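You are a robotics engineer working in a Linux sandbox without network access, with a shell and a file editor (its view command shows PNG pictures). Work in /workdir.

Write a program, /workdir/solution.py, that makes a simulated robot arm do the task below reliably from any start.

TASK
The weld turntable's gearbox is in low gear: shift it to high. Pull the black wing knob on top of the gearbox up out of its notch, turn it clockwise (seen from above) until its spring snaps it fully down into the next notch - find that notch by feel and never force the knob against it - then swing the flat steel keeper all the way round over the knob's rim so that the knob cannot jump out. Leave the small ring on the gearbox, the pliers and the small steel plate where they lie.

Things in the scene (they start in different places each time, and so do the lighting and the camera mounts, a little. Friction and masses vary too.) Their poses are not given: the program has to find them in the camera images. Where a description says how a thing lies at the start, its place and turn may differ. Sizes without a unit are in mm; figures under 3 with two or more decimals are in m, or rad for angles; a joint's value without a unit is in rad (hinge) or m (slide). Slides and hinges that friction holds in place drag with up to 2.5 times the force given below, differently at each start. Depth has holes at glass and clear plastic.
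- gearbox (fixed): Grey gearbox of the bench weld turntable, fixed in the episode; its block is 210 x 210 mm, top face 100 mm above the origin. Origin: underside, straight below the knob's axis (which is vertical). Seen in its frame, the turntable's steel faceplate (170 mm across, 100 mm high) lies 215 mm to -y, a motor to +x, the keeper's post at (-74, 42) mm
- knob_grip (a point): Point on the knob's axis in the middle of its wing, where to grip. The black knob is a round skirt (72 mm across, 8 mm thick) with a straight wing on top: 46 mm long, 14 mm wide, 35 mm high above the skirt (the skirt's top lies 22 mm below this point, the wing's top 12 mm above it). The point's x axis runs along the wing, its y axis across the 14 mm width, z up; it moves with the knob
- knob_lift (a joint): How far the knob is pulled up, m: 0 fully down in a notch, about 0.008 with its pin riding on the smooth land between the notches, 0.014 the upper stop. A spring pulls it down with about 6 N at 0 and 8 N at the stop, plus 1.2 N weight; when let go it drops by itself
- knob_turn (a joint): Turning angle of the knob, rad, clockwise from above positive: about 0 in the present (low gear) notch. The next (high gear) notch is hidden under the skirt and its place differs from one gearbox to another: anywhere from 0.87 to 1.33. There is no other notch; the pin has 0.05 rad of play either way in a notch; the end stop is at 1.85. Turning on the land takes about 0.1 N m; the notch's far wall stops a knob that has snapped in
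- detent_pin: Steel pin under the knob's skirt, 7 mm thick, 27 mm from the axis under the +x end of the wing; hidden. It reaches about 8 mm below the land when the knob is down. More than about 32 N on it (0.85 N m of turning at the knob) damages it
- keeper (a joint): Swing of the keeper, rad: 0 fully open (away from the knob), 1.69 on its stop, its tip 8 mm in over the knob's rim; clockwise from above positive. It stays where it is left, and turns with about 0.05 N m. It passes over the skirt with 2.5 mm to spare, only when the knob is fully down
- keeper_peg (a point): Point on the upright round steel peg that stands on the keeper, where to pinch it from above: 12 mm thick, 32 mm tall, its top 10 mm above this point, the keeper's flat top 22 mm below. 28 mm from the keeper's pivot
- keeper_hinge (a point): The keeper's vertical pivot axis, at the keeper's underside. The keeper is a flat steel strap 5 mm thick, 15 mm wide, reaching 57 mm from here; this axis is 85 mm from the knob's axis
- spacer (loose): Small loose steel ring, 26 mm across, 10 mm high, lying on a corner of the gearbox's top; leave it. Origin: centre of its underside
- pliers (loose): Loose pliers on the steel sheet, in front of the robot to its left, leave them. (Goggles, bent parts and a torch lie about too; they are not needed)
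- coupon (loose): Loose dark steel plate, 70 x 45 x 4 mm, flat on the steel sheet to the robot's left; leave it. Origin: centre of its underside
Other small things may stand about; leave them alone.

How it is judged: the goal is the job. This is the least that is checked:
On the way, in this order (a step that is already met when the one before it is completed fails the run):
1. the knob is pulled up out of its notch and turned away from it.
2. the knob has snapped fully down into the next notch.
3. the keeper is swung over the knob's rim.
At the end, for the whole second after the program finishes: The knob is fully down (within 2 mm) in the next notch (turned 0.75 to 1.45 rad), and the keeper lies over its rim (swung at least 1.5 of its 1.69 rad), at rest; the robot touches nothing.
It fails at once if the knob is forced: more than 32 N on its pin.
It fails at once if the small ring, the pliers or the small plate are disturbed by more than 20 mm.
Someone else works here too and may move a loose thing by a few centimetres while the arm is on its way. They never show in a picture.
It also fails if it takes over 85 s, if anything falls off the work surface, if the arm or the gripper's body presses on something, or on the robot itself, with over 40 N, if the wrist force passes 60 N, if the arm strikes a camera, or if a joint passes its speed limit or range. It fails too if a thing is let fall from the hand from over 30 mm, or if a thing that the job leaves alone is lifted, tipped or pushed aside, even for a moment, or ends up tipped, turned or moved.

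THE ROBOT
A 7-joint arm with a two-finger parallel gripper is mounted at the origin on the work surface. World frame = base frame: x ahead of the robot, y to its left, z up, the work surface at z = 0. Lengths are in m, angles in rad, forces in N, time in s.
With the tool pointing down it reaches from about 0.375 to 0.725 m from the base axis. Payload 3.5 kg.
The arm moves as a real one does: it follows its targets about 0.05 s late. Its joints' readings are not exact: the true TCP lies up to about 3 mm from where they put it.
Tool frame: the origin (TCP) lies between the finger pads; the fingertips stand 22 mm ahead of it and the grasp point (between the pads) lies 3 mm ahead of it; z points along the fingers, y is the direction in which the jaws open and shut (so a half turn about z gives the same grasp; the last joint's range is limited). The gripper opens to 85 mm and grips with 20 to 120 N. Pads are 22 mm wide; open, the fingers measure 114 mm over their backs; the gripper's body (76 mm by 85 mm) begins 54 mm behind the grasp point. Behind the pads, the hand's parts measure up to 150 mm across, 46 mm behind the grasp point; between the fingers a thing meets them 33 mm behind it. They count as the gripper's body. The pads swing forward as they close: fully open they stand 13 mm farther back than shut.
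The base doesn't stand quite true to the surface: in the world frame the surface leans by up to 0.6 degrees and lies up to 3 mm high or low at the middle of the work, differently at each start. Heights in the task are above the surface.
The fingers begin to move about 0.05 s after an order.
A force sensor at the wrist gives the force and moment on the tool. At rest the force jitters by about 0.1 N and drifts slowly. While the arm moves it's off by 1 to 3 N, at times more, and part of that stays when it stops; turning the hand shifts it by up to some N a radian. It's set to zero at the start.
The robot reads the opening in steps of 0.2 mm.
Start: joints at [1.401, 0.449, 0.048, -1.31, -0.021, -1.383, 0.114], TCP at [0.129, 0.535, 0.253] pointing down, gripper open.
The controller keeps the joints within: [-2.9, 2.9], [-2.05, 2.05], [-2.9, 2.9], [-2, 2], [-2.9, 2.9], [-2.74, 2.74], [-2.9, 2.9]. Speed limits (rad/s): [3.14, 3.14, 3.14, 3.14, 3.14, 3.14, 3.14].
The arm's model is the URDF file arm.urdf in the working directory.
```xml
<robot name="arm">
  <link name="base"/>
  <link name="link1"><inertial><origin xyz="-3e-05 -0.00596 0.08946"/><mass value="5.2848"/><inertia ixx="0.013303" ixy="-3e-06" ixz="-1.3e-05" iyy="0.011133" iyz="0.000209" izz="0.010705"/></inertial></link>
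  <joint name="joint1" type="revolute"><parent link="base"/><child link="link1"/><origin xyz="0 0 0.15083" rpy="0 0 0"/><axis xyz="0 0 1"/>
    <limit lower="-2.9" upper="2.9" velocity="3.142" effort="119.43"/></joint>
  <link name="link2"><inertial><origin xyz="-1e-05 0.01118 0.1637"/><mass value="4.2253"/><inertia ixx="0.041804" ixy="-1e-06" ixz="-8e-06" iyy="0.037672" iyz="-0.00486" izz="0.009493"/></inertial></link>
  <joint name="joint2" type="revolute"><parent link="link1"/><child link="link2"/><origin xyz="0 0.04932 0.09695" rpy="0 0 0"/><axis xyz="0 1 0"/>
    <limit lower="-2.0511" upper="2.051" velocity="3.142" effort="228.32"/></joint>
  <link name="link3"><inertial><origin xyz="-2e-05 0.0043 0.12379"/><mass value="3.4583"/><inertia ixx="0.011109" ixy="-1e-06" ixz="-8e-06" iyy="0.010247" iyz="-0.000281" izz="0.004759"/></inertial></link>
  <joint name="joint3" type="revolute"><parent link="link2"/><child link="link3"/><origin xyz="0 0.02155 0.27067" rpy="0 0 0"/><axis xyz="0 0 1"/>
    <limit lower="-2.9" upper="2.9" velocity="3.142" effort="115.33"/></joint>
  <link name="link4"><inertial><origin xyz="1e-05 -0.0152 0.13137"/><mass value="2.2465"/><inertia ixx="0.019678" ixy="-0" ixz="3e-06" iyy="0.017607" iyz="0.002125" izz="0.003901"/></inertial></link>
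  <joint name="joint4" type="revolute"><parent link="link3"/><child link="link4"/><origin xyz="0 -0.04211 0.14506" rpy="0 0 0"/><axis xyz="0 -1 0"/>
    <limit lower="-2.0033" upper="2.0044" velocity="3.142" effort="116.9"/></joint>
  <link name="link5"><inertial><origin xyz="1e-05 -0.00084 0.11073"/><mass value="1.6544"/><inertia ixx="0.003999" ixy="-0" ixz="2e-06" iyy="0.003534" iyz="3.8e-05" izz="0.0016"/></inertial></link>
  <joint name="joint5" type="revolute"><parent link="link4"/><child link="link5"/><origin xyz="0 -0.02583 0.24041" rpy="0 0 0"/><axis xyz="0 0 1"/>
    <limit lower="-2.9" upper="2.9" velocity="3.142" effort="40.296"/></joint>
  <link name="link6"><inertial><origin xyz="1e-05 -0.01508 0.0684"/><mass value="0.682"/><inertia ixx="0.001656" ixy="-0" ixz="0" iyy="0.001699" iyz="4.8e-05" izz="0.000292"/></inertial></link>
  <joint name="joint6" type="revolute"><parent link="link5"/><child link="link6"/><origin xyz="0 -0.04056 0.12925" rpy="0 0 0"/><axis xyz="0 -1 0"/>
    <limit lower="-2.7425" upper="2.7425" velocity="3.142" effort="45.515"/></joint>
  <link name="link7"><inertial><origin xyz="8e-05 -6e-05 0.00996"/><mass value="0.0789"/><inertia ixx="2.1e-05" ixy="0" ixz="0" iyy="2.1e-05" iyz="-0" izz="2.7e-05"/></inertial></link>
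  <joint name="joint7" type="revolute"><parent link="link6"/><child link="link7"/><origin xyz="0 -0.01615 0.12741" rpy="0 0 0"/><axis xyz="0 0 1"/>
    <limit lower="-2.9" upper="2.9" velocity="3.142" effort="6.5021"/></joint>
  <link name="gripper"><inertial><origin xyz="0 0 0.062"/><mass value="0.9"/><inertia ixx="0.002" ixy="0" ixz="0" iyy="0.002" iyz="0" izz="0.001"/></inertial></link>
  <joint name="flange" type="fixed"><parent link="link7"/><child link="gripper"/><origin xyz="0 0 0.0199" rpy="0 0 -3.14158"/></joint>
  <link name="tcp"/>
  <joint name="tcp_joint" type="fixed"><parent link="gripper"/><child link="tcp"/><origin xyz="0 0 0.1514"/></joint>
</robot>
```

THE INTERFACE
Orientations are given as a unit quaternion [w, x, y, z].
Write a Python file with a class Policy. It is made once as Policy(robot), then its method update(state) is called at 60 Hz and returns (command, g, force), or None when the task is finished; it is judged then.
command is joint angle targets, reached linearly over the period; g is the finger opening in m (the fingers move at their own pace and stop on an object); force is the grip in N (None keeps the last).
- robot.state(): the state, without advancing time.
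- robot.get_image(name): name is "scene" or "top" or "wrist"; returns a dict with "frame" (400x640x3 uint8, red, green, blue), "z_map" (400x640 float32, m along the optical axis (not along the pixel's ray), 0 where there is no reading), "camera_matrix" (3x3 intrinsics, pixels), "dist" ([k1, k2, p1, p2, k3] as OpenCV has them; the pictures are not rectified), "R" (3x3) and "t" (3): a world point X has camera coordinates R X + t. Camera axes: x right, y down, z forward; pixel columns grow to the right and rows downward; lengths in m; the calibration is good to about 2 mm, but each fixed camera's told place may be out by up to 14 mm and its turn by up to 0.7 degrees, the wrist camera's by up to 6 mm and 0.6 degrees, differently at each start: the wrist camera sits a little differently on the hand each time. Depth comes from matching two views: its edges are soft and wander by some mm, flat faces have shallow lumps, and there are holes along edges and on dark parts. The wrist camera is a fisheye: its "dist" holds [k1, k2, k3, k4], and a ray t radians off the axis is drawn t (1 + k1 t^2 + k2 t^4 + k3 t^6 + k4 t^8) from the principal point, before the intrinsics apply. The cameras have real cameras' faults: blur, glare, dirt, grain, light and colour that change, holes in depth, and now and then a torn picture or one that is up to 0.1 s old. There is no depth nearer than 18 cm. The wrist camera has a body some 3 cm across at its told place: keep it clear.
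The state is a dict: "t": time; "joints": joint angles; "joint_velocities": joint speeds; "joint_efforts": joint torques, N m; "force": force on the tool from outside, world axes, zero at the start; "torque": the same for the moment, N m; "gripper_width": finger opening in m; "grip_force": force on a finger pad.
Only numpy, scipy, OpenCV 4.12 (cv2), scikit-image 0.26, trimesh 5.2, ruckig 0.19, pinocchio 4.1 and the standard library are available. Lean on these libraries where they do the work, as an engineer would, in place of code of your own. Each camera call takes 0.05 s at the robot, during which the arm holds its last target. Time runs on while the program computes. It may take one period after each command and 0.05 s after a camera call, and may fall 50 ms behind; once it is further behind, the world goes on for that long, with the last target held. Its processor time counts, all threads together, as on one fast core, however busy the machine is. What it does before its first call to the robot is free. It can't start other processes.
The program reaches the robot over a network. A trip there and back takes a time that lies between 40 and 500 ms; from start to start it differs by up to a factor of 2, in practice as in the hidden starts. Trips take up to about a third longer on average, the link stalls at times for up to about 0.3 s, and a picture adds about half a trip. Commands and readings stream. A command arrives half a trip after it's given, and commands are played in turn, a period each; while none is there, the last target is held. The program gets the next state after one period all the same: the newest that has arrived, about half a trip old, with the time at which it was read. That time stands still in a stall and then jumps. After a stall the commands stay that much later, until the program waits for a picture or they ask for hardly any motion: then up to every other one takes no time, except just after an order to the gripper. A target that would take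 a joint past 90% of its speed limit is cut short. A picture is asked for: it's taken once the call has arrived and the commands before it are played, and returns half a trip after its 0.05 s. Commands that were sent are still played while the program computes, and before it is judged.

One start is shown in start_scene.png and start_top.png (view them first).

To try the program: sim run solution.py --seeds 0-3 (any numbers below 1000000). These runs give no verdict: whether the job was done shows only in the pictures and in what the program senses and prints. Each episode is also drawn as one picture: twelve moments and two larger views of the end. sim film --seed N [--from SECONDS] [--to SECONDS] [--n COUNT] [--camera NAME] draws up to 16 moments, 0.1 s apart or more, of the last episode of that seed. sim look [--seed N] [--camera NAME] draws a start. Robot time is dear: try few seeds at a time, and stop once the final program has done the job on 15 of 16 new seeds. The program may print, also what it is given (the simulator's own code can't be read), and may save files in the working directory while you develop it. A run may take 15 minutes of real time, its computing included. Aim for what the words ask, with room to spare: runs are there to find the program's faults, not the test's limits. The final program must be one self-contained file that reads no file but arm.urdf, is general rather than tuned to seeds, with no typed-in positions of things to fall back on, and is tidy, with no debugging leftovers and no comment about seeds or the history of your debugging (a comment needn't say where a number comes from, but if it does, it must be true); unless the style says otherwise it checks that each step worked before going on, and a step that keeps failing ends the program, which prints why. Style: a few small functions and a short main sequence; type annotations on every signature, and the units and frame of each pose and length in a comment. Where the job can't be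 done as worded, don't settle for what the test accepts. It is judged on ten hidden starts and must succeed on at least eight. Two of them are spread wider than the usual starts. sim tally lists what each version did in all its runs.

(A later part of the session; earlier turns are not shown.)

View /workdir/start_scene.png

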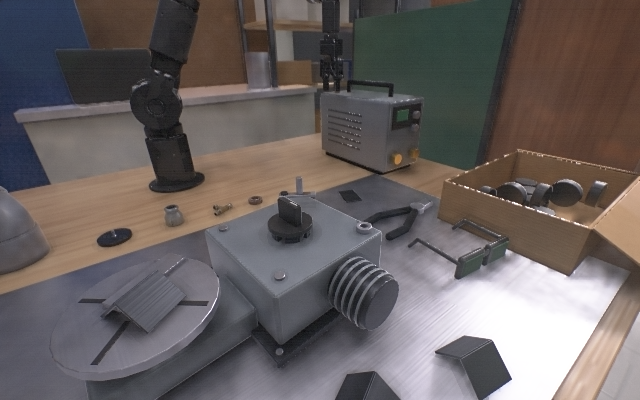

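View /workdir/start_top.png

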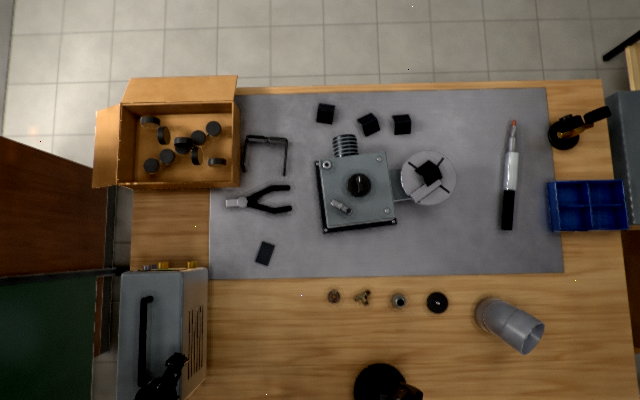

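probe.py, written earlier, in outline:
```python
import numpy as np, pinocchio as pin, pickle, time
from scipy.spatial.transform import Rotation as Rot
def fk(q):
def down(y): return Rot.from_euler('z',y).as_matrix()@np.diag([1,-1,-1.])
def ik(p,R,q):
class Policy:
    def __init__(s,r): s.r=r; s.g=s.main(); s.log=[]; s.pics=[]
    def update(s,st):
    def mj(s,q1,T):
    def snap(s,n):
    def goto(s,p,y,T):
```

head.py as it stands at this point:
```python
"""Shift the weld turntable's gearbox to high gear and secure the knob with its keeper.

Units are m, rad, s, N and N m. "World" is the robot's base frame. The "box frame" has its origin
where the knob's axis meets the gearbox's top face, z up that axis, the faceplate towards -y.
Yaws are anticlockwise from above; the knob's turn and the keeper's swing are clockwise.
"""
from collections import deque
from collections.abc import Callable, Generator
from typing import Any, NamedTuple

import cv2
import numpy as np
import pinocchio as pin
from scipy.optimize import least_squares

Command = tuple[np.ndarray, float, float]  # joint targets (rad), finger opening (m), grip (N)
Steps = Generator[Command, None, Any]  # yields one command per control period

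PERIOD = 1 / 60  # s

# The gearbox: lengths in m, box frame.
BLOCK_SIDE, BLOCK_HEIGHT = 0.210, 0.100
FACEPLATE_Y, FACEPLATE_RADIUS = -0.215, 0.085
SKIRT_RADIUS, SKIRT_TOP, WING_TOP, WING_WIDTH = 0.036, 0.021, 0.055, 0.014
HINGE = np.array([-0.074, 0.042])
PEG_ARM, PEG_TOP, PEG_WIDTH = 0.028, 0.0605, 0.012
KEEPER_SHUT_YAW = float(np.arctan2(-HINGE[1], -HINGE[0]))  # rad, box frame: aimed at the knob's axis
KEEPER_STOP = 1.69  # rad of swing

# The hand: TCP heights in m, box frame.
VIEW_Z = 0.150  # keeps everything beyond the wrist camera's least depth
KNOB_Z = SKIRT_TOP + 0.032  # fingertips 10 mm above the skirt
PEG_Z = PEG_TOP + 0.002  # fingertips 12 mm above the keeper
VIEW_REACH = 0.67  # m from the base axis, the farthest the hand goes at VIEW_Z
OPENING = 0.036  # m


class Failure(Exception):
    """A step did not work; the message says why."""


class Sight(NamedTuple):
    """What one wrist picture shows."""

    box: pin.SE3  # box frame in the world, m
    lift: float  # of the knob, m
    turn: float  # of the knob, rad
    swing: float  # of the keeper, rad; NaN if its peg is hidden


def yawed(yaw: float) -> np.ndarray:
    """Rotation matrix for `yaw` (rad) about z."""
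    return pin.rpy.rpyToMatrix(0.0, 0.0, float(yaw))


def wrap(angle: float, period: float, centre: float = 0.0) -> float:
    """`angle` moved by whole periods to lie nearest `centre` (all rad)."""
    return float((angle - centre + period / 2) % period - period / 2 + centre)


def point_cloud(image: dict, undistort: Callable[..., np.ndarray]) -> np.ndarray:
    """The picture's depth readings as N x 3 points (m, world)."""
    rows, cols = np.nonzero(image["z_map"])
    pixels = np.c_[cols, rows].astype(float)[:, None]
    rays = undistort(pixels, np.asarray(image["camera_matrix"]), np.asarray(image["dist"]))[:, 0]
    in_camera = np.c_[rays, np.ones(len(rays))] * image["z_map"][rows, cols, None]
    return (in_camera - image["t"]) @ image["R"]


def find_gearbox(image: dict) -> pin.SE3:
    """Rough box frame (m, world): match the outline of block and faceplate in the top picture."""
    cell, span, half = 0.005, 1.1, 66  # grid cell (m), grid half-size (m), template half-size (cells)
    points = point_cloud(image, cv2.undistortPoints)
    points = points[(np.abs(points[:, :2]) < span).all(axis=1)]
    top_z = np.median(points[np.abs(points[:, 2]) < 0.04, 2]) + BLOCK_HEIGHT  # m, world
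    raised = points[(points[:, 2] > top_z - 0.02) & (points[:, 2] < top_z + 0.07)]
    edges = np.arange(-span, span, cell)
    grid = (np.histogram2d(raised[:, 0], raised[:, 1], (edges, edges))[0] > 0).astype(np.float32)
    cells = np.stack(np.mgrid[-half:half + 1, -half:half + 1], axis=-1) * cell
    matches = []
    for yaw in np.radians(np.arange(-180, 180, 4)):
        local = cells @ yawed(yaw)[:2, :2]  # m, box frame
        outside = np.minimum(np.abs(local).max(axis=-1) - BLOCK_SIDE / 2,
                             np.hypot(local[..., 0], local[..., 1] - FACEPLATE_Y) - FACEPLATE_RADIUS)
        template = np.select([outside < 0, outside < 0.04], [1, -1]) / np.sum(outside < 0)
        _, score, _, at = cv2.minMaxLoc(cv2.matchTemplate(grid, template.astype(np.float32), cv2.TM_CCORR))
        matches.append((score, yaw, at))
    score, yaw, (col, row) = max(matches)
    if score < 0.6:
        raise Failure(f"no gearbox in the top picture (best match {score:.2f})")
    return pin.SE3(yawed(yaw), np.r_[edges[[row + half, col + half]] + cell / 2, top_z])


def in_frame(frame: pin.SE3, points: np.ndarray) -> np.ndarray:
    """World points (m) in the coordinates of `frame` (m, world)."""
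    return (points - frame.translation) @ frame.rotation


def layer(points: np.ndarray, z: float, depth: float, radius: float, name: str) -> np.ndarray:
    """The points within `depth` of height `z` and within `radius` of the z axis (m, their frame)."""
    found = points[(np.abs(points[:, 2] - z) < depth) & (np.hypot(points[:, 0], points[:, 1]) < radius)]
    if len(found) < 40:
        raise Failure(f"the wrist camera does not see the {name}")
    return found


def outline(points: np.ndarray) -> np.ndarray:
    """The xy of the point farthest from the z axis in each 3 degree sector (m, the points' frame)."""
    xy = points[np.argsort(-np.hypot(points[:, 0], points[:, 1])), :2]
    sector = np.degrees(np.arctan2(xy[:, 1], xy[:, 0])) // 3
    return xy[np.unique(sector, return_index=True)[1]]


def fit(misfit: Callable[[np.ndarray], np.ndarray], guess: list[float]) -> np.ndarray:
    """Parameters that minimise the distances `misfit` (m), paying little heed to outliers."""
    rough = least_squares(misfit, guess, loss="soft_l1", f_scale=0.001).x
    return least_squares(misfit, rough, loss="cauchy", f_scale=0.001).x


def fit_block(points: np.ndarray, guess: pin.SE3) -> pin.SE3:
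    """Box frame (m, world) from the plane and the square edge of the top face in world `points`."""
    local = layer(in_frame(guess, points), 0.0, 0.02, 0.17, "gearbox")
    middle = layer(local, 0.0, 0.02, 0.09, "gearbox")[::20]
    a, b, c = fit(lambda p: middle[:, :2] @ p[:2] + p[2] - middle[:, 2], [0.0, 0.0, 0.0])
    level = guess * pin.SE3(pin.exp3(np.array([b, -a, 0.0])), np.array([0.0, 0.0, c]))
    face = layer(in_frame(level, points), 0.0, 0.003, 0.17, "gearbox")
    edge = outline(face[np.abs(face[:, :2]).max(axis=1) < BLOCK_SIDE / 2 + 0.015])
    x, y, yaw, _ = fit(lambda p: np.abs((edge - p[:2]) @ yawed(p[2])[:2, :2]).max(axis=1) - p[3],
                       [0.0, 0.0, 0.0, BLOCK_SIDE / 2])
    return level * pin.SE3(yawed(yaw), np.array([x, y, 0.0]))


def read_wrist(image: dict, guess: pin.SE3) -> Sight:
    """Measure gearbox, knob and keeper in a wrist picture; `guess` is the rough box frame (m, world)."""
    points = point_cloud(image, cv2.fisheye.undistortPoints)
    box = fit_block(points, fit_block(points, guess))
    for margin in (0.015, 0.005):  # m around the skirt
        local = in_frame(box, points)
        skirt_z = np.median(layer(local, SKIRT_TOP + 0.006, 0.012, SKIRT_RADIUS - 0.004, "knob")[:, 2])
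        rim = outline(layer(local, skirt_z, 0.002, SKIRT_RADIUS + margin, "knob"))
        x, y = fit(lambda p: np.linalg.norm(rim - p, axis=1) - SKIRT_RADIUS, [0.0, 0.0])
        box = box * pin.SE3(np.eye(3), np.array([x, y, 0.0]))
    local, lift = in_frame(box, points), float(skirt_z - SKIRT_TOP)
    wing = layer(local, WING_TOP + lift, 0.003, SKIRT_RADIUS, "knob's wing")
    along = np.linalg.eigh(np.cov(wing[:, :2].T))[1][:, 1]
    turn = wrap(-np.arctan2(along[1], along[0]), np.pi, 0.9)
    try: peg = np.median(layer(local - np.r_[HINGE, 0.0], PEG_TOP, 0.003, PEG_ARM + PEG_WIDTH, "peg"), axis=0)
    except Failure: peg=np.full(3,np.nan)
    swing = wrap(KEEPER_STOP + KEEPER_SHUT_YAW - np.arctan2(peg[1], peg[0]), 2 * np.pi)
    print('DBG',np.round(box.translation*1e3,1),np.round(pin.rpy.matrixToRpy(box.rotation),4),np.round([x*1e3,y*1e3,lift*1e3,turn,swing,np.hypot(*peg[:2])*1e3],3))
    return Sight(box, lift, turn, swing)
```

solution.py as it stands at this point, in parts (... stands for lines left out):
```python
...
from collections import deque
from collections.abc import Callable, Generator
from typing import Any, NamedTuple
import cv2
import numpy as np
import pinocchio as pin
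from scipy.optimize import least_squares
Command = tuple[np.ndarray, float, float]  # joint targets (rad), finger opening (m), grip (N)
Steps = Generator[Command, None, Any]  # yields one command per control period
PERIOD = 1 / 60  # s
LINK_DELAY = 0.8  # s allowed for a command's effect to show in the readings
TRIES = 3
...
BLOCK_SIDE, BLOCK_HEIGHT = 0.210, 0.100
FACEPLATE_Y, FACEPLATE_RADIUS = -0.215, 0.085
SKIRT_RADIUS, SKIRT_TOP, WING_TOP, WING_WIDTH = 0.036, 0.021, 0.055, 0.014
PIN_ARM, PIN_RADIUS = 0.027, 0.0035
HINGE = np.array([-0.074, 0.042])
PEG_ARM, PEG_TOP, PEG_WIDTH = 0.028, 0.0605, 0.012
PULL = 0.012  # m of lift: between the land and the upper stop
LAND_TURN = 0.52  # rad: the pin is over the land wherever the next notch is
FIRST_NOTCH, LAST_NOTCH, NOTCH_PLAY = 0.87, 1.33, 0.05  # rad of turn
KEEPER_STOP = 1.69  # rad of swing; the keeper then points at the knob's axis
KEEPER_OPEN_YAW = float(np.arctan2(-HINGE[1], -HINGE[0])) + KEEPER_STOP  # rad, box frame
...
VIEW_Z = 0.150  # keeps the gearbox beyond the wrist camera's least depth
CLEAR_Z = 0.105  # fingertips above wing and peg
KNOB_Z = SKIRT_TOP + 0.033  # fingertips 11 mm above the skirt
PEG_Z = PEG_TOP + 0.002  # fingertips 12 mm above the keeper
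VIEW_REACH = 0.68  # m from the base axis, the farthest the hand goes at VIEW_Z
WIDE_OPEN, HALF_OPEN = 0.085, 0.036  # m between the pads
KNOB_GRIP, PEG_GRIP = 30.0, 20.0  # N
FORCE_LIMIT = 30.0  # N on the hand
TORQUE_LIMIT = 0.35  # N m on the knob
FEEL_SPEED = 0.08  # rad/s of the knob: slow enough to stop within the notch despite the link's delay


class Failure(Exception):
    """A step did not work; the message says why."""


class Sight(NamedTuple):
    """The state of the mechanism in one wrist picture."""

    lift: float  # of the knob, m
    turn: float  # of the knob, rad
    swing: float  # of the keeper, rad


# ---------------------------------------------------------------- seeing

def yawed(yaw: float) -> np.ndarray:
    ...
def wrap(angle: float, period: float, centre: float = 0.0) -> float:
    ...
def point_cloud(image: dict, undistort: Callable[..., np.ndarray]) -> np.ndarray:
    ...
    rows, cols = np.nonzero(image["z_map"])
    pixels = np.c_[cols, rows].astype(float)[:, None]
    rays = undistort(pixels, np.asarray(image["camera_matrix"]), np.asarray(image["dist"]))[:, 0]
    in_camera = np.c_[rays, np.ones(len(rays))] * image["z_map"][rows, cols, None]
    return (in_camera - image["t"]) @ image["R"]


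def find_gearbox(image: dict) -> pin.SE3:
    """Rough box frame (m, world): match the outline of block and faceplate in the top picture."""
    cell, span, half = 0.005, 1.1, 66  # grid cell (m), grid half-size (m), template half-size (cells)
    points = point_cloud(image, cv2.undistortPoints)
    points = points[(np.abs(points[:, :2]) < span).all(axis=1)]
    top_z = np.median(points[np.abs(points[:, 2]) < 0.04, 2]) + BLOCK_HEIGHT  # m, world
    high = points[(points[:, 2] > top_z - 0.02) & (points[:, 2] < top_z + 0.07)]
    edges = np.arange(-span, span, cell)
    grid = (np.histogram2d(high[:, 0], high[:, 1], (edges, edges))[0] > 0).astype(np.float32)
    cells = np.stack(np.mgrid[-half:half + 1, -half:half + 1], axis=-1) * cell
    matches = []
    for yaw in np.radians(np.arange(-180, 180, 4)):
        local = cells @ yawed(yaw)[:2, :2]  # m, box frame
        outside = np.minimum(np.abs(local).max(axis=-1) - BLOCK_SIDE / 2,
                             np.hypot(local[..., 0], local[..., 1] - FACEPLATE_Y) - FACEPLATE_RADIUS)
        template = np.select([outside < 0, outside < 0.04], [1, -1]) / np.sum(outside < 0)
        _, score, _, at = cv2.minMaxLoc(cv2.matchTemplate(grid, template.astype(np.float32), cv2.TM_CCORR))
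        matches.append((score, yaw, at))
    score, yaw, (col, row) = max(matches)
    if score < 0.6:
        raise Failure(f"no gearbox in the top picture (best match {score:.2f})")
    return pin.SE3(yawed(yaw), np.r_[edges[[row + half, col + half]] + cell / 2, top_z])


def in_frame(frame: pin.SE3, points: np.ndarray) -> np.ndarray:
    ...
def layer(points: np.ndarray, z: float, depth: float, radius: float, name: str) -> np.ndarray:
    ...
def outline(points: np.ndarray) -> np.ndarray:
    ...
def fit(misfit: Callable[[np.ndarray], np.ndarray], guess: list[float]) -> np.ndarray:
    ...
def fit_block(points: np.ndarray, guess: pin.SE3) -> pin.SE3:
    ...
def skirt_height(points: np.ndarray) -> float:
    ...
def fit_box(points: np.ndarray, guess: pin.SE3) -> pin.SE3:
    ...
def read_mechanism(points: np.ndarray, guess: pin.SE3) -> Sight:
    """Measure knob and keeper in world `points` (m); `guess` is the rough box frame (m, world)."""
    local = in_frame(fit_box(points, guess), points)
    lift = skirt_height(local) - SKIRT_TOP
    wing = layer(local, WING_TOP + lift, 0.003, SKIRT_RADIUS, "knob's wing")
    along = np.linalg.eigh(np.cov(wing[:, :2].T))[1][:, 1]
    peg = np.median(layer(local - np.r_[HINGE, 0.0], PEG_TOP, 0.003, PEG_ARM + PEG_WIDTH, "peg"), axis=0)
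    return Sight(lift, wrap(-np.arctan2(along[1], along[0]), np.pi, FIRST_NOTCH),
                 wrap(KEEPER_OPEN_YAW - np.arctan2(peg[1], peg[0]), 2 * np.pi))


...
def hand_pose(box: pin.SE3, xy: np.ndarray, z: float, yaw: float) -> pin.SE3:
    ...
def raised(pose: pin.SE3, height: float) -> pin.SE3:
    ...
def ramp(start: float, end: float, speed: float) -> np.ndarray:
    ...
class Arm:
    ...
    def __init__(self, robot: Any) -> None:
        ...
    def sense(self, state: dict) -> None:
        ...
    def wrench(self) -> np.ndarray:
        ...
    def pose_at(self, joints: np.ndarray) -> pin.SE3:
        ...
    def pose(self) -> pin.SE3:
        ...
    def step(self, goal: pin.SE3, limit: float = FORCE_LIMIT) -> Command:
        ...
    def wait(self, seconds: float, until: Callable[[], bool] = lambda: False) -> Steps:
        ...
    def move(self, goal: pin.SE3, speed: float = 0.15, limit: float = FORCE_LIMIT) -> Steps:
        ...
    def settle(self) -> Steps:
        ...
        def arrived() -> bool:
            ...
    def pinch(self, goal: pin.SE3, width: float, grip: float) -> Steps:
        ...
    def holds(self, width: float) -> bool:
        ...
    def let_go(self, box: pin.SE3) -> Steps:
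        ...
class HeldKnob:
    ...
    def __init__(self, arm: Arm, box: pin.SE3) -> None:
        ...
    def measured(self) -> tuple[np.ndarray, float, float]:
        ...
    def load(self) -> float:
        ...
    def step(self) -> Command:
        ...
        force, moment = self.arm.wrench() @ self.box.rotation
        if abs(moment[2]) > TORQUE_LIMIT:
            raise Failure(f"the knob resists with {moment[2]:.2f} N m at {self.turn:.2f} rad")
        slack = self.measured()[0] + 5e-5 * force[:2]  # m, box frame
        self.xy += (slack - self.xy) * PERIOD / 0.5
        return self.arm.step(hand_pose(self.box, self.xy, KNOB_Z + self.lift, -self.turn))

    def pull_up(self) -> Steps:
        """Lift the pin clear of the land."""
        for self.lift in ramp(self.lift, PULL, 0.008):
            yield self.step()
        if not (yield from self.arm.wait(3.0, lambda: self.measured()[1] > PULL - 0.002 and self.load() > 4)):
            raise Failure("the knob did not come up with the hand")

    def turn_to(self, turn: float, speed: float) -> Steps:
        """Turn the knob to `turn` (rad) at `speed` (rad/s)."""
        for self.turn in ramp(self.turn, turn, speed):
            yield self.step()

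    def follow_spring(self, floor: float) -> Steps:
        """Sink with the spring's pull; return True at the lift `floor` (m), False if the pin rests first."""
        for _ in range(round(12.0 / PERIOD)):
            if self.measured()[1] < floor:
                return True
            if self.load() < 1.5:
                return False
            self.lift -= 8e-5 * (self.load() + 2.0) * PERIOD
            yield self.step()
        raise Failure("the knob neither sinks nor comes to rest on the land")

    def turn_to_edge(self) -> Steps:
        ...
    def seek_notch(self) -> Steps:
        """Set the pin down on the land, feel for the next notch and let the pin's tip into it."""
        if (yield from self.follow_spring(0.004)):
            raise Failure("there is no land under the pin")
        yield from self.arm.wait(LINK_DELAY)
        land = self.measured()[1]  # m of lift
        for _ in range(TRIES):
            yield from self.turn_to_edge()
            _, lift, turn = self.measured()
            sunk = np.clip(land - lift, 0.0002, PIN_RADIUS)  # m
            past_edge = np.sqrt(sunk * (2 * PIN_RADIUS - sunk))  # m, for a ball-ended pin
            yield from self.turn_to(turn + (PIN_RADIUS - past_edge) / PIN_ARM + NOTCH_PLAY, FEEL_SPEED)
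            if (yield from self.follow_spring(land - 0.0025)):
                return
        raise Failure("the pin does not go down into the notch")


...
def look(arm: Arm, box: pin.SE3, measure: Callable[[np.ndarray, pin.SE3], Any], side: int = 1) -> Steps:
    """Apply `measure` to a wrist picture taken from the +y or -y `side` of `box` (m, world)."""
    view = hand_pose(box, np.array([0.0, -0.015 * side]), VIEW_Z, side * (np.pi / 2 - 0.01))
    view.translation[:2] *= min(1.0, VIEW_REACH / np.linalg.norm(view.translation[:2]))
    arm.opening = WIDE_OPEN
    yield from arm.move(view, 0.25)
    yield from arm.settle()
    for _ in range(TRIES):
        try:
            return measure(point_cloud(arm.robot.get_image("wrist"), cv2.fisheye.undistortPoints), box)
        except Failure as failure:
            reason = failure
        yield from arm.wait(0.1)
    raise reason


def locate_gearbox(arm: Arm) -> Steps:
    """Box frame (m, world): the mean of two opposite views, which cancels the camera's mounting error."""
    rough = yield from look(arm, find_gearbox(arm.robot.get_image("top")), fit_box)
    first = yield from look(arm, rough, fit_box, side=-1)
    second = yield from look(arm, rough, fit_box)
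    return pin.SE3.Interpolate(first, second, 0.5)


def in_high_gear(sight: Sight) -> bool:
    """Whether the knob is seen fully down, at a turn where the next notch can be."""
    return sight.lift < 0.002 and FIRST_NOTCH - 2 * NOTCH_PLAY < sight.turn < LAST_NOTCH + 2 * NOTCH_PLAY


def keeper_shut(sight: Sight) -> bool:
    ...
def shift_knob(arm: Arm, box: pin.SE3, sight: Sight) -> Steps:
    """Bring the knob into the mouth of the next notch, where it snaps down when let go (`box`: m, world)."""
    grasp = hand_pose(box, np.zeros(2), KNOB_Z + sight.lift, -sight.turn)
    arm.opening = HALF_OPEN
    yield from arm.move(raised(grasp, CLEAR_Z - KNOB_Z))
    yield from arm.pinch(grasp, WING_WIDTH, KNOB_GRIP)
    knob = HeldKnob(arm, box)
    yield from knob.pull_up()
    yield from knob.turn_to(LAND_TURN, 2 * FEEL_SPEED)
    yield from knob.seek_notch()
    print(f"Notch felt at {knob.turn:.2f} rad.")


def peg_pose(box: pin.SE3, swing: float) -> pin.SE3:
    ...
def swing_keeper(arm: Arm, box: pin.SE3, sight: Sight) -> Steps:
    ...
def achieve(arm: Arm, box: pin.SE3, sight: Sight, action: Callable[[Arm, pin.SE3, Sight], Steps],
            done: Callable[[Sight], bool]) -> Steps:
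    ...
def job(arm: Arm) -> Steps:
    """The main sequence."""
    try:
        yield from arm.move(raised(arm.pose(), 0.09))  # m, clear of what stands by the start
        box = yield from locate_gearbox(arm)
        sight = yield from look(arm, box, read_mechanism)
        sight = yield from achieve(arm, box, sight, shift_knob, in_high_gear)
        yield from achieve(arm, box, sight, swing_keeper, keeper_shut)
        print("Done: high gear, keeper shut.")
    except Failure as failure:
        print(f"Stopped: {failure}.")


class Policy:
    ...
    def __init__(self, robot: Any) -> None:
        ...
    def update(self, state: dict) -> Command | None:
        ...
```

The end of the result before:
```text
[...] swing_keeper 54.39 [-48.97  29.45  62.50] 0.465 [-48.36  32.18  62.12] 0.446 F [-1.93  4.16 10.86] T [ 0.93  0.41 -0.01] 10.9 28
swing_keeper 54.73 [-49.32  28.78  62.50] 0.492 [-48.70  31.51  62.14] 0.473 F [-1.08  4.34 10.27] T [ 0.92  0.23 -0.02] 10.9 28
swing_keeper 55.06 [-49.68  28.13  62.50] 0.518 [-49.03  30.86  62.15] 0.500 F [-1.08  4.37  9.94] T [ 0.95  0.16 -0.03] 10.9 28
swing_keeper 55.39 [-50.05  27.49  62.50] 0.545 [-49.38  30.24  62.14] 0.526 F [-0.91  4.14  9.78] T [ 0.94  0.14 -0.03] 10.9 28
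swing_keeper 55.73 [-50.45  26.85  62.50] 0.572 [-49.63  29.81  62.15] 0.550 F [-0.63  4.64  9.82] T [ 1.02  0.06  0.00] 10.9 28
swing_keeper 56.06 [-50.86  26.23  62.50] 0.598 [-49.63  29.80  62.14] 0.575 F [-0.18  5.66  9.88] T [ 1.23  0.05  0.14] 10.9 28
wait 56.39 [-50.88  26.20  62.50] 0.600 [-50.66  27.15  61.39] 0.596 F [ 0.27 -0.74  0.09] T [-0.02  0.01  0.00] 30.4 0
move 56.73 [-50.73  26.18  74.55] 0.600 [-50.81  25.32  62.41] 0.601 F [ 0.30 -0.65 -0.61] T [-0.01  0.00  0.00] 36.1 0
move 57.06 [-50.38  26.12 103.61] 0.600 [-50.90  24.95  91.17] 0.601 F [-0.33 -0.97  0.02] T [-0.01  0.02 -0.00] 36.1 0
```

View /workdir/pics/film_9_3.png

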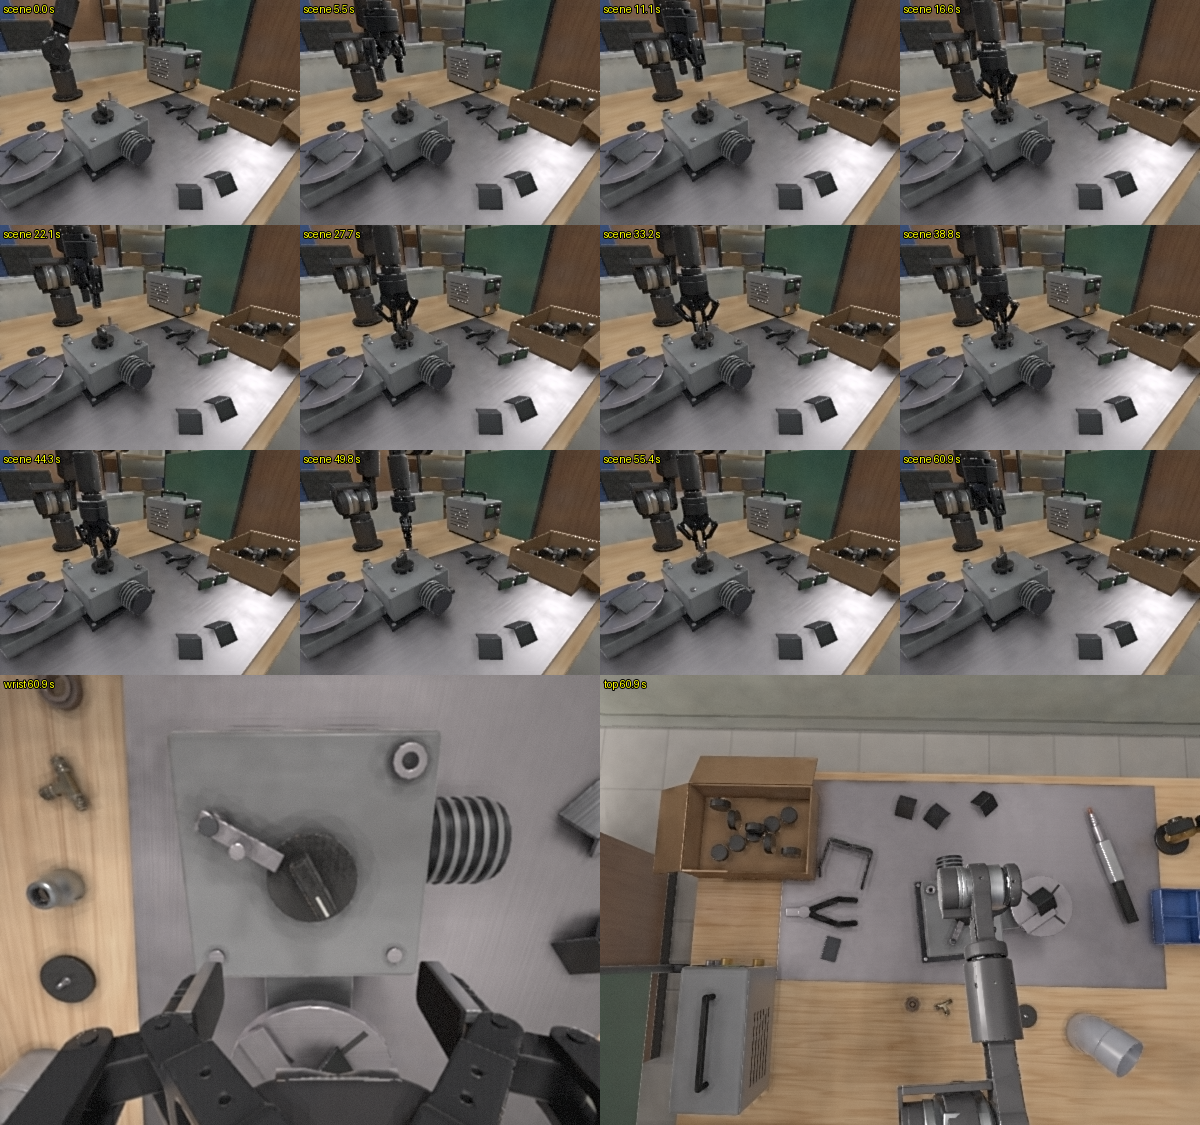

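```bash
cd /workdir; python - <<'E'
s=open('solution.py').read()
def rep(a,b):
    global s
    assert s.count(a)==1,a
    s=s.replace(a,b)
rep('''    """The state of the mechanism in one wrist picture."""

''','''    """What one wrist picture shows."""

    box: pin.SE3  # box frame: m, world
''')
rep('''    local = in_frame(fit_box(points, guess), points)
''','''    box = fit_box(points, guess)
    local = in_frame(box, points)
''')
rep("return Sight(lift,","return Sight(box, lift,")
a=s.index("def locate_gearbox"); b=s.index("def in_high_gear")
s=s[:a]+'''def survey(arm: Arm) -> Steps:
    """Return the box frame (m, world) and a sight; opposite views cancel the camera's mounting error."""
    rough = yield from look(arm, find_gearbox(arm.robot.get_image("top")), fit_box)
    sight = yield from look(arm, rough, read_mechanism)
    opposite = yield from look(arm, rough, fit_box, side=-1)
    return pin.SE3.Interpolate(sight.box, opposite, 0.5), sight


'''+s[b:]
rep('''        box = yield from locate_gearbox(arm)
        sight = yield from look(arm, box, read_mechanism)
''','''        box, sight = yield from survey(arm)
''')
a=s.index("    def pull_up"); b=s.index("    def follow_spring")
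s=s[:a]+'''    def carry(self) -> Command:
        """Like `step`, but making up for the arm's sag so that the knob stays at the lift PULL."""
        self.lift = min(self.lift + (PULL - self.measured()[1]) * PERIOD / 1.5, PULL + 0.005)
        return self.step()

    def pull_out(self) -> Steps:
        """Lift the pin out of its notch and carry it over the land."""
        for self.lift in ramp(self.lift, PULL, 0.008):
            yield self.step()
        yield from self.arm.wait(LINK_DELAY / 2)
        for _ in range(round(5.0 / PERIOD)):
            if self.measured()[1] > PULL - 0.0012 and self.load() > 4.0:
                break
            yield self.carry()
        else:
            raise Failure("the knob did not come up with the hand")
        for self.turn in ramp(self.turn, LAND_TURN, 2 * FEEL_SPEED):
            yield self.carry()

'''+s[b:]
rep('''            yield from self.turn_to(turn + (PIN_RADIUS - past_edge) / PIN_ARM + NOTCH_PLAY, FEEL_SPEED)
''','''            middle = turn + (PIN_RADIUS - past_edge) / PIN_ARM + NOTCH_PLAY  # rad, of the notch
            for self.turn in ramp(self.turn, middle, FEEL_SPEED):
                yield self.step()
''')
rep('''    yield from knob.pull_up()
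    yield from knob.turn_to(LAND_TURN, 2 * FEEL_SPEED)
''','''    yield from knob.pull_out()
''')
# one retry helper for both cameras
rep('''    for _ in range(TRIES):
        try:
            return measure(point_cloud(arm.robot.get_image("wrist"), cv2.fisheye.undistortPoints), box)
        except Failure as failure:
            reason = failure
        yield from arm.wait(0.1)
    raise reason
''','''    return photograph(arm.robot, "wrist", lambda points: measure(points, box))
''')
rep('find_gearbox(arm.robot.get_image("top"))','photograph(arm.robot, "top", find_gearbox)')
rep('''def find_gearbox(image: dict) -> pin.SE3:
    """Rough box frame (m, world): match the outline of block and faceplate in the top picture."""''','''def photograph(robot: Any, camera: str, measure: Callable[[np.ndarray], Any]) -> Any:
    """Apply `measure` to the points (m, world) that `camera` sees, with a new picture if it fails."""
    undistort = cv2.fisheye.undistortPoints if camera == "wrist" else cv2.undistortPoints
    for _ in range(TRIES):
        try:
            return measure(point_cloud(robot.get_image(camera), undistort))
        except Failure as failure:
            reason = failure
    raise reason


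def find_gearbox(points: np.ndarray) -> pin.SE3:
    """Rough box frame (m, world): match the outline of block and faceplate to world `points` (m)."""''')
rep('''    points = point_cloud(image, cv2.undistortPoints)
''','')
open('solution.py','w').write(s)
E
rm data/r_*; cat solution.py tail.py > dev.py; sim run dev.py --seeds 4-7
```

```text
seed 4: ran (53.12 s, 0.67 s of it while the program computed)
  peaks (forces smoothed over 0.04 s; joint_speed as a share of its limit): {'wrist_N': 17.31, 'joint_speed': 0.7}
  printed:
    Notch felt at 1.08 rad.
    After shift_knob: knob lift 0.6 mm, turn 1.09 rad, keeper 0.34 rad.
    Keeper's stop felt at 1.75 rad.
    After swing_keeper: knob lift 0.6 mm, turn 1.09 rad, keeper 1.60 rad.
    Done: high gear, keeper shut.
    data/r_1799216801.864.pk [0.634 0.085 0.101] 0.25
seed 5: ran (56.08 s, 0.65 s of it while the program computed)
  peaks (forces smoothed over 0.04 s; joint_speed as a share of its limit): {'wrist_N': 11.88, 'joint_speed': 0.69}
  printed:
    Notch felt at 1.19 rad.
    After shift_knob: knob lift 0.4 mm, turn 1.18 rad, keeper 0.18 rad.
    Keeper's stop felt at 1.77 rad.
    After swing_keeper: knob lift 0.5 mm, turn 1.19 rad, keeper 1.61 rad.
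    Done: high gear, keeper shut.
    data/r_1799216807.597.pk [0.576 0.087 0.099] -0.28
seed 6: ran (51.18 s, 0.62 s of it while the program computed)
  peaks (forces smoothed over 0.04 s; joint_speed as a share of its limit): {'wrist_N': 12.25, 'joint_speed': 0.75}
  printed:
    Notch felt at 0.92 rad.
    After shift_knob: knob lift 0.5 mm, turn 0.93 rad, keeper 0.10 rad.
    Keeper's stop felt at 1.78 rad.
    After swing_keeper: knob lift 0.5 mm, turn 0.91 rad, keeper 1.61 rad.
    Done: high gear, keeper shut.
    data/r_1799216800.478.pk [ 0.688 -0.057  0.11 ] -0.4
seed 7: ran (54.61 s, 0.62 s of it while the program computed)
  peaks (forces smoothed over 0.04 s; joint_speed as a share of its limit): {'wrist_N': 10.73, 'joint_speed': 0.69}
  printed:
    Notch felt at 1.17 rad.
    After shift_knob: knob lift 0.4 mm, turn 1.17 rad, keeper 0.40 rad.
    Keeper's stop felt at 1.77 rad.
    After swing_keeper: knob lift 0.5 mm, turn 1.17 rad, keeper 1.61 rad.
    Done: high gear, keeper shut.
    data/r_1799216806.259.pk [0.588 0.057 0.106] -0.56
seed 4 drawn, picture: /workdir/pics/film_13_4.png
seed 5 drawn, picture: /workdir/pics/film_13_5.png
seed 6 drawn, picture: /workdir/pics/film_13_6.png
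seed 7 drawn, picture: /workdir/pics/film_13_7.png
4 run
```

```bash
cd /workdir; cat > a.py <<'E'
from solution import *
from probe import fk
import pickle,glob
np.set_printoptions(precision=2,suppress=True,linewidth=170)
T=[]
for f in sorted(glob.glob('data/r_*')):
    P,L,B=pickle.load(open(f,'rb')); B=pin.SE3(B); print(f,len(P))
    for n,im in (P[2],P[-1]):
        pts=point_cloud(im,cv2.fisheye.undistortPoints); s=read_mechanism(pts,B); X=in_frame(s.box,pts)
        Y=X-np.r_[HINGE,0]; st=Y[(abs(Y[:,2]-.0288)<.0015)&(np.hypot(*Y[:,:2].T)<.06)&(np.hypot(*X[:,:2].T)>.03)]
        v=np.linalg.eigh(np.cov(st[:,:2].T))[1][:,1]; cap=Y[(abs(Y[:,2]-.0328)<.001)&(np.hypot(*Y[:,:2].T)<.014)]
        peg=np.median(layer(Y,PEG_TOP,.003,.04,''),0)
        print('  swing %.3f strap %.3f'%(s.swing,wrap(KEEPER_OPEN_YAW-np.arctan2(v[1],v[0]),np.pi,.8)),'cap',cap.mean(0)*1e3,'peg',peg*1e3,'wing',layer(X,WING_TOP,.003,.036,'').mean(0)*1e3)
    ij=np.round(-X[:,:2]/.0004+[150,250]).astype(int); ok=(ij>=0).all(1)&(ij<400).all(1)
    H=np.zeros((400,400),'f4'); np.maximum.at(H,tuple(ij[ok].T),X[ok,2]+.1); H=cv2.dilate(H,np.ones((3,3)))
    c=cv2.applyColorMap(np.clip((H-.08)/.085*255,0,255).astype('u1'),cv2.COLORMAP_TURBO); cv2.circle(c,(250,150),90,(255,255,255)); cv2.line(c,(250,150),(145,335),(255,255,255))
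    T.append(np.vstack([c,cv2.resize(im['frame'][40:290,170:420,::-1],(400,400))]))
    ph={}; kp=False
    for tag,st,q in L:
        if tag in('pull_out','follow_spring','turn_to_edge','seek_notch','swing_keeper'): ph.setdefault(tag,[]).append(np.r_[st['t'],np.hypot(*st['force'][:2]),st['force'][2],(st['torque']@B.rotation)[2],(B.actInv(fk(st['joints'])).translation[2]-KNOB_Z)*1e3])
    for k,v in ph.items(): print('  ',k,np.min(v,0),np.max(v,0))
cv2.imwrite('m.png',np.hstack(T[:4]))
E
python a.py
```

View /workdir/m.png

```text
data/r_1799216800.478.pk 6
  swing 0.110 strap 0.020 cap [ 2.82  0.44 32.8 ] peg [14.29 25.71 60.43] wing [ 0.89  1.08 54.98]
  swing 1.613 strap 1.724 cap [ 2.24  1.11 32.84] peg [ 26.61 -12.51  60.47] wing [ 0.59  2.07 54.96]
   pull_out [ 12.38   0.32 -10.43   0.07   0.49] [18.69  5.57  3.51  0.13 12.16]
   follow_spring [ 18.71   0.98 -10.33   0.08   6.76] [33.79  5.38 -1.89  0.13 12.25]
   turn_to_edge [26.46  1.15  4.5  -0.02  8.63] [30.31  2.45  7.56  0.23  9.23]
   seek_notch [30.32  0.72 -9.41 -0.15  7.27] [31.49  3.97  4.87  0.13  8.6 ]
   swing_keeper [40.09  0.45  1.15 -0.08  8.1 ] [46.29  8.14 10.79  0.06  8.5 ]
data/r_1799216801.864.pk 6
  swing 0.352 strap 0.301 cap [ 2.05  1.08 32.81] peg [20.72 22.3  60.73] wing [ 1.34  1.9  55.1 ]
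  swing 1.599 strap 1.715 cap [ 1.61  1.53 32.85] peg [ 26.41 -11.97  60.68] wing [ 0.73  2.41 55.18]
   pull_out [11.65  0.9  -9.66 -0.03  0.64] [18.47  7.27  2.97  0.03 11.9 ]
   follow_spring [18.48  1.33 -9.33 -0.02  6.92] [36.92  6.74 -0.8   0.03 13.6 ]
   turn_to_edge [27.3   0.99  2.12 -0.11  8.8 ] [33.13  3.43  7.74  0.11  9.42]
   seek_notch [33.15  1.6  -8.7  -0.16  8.19] [34.32  3.72  2.46  0.02  8.78]
   swing_keeper [43.1   0.3   1.31 -0.03  7.96] [48.4  11.14 14.11  0.12  8.46]
data/r_1799216806.259.pk 6
  swing 0.493 strap 0.380 cap [ 1.3  -1.59 32.74] peg [22.12 17.9  60.44] wing [ 0.16 -0.17 54.81]
  swing 1.607 strap 1.729 cap [ 2.34  1.33 32.71] peg [ 27.15 -12.55  60.41] wing [ 0.79  2.56 54.94]
   pull_out [11.85  0.76 -9.57 -0.03  0.51] [18.53  5.3   5.66  0.02 12.02]
   follow_spring [18.55  0.01 -9.34 -0.03  6.79] [37.32  5.01 -1.02  0.02 12.7 ]
   turn_to_edge [26.4   1.4   3.92 -0.12  8.68] [33.37  2.86  8.45  0.1   9.29]
   seek_notch [33.38  1.18 -8.77 -0.16  8.09] [34.53  2.91  3.7   0.01  8.67]
   swing_keeper [44.06  0.48  0.95 -0.    8.24] [49.48  4.1  10.37  0.17  8.52]
data/r_1799216807.597.pk 6
  swing 0.238 strap 0.146 cap [ 1.32 -0.02 32.78] peg [17.42 23.65 60.64] wing [ 1.54  0.67 54.94]
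  swing 1.611 strap 1.716 cap [ 2.44  1.13 32.87] peg [ 26.65 -12.45  60.69] wing [ 1.01  2.27 55.08]
   pull_out [11.88  1.55 -9.71 -0.06  0.57] [18.76  8.7   4.68  0.01 11.97]
   follow_spring [18.77  0.72 -9.24 -0.07  6.89] [38.83  8.16 -1.17 -0.01 12.28]
   turn_to_edge [27.76  1.21  4.9  -0.16  8.83] [34.84  2.56 10.    0.06  9.39]
   seek_notch [34.86  0.5  -8.79 -0.25  8.03] [36.08  5.38  5.25 -0.02  8.81]
   swing_keeper [45.27  0.41  1.7  -0.06  8.11] [51.21  5.48 10.58  0.16  8.48]
```

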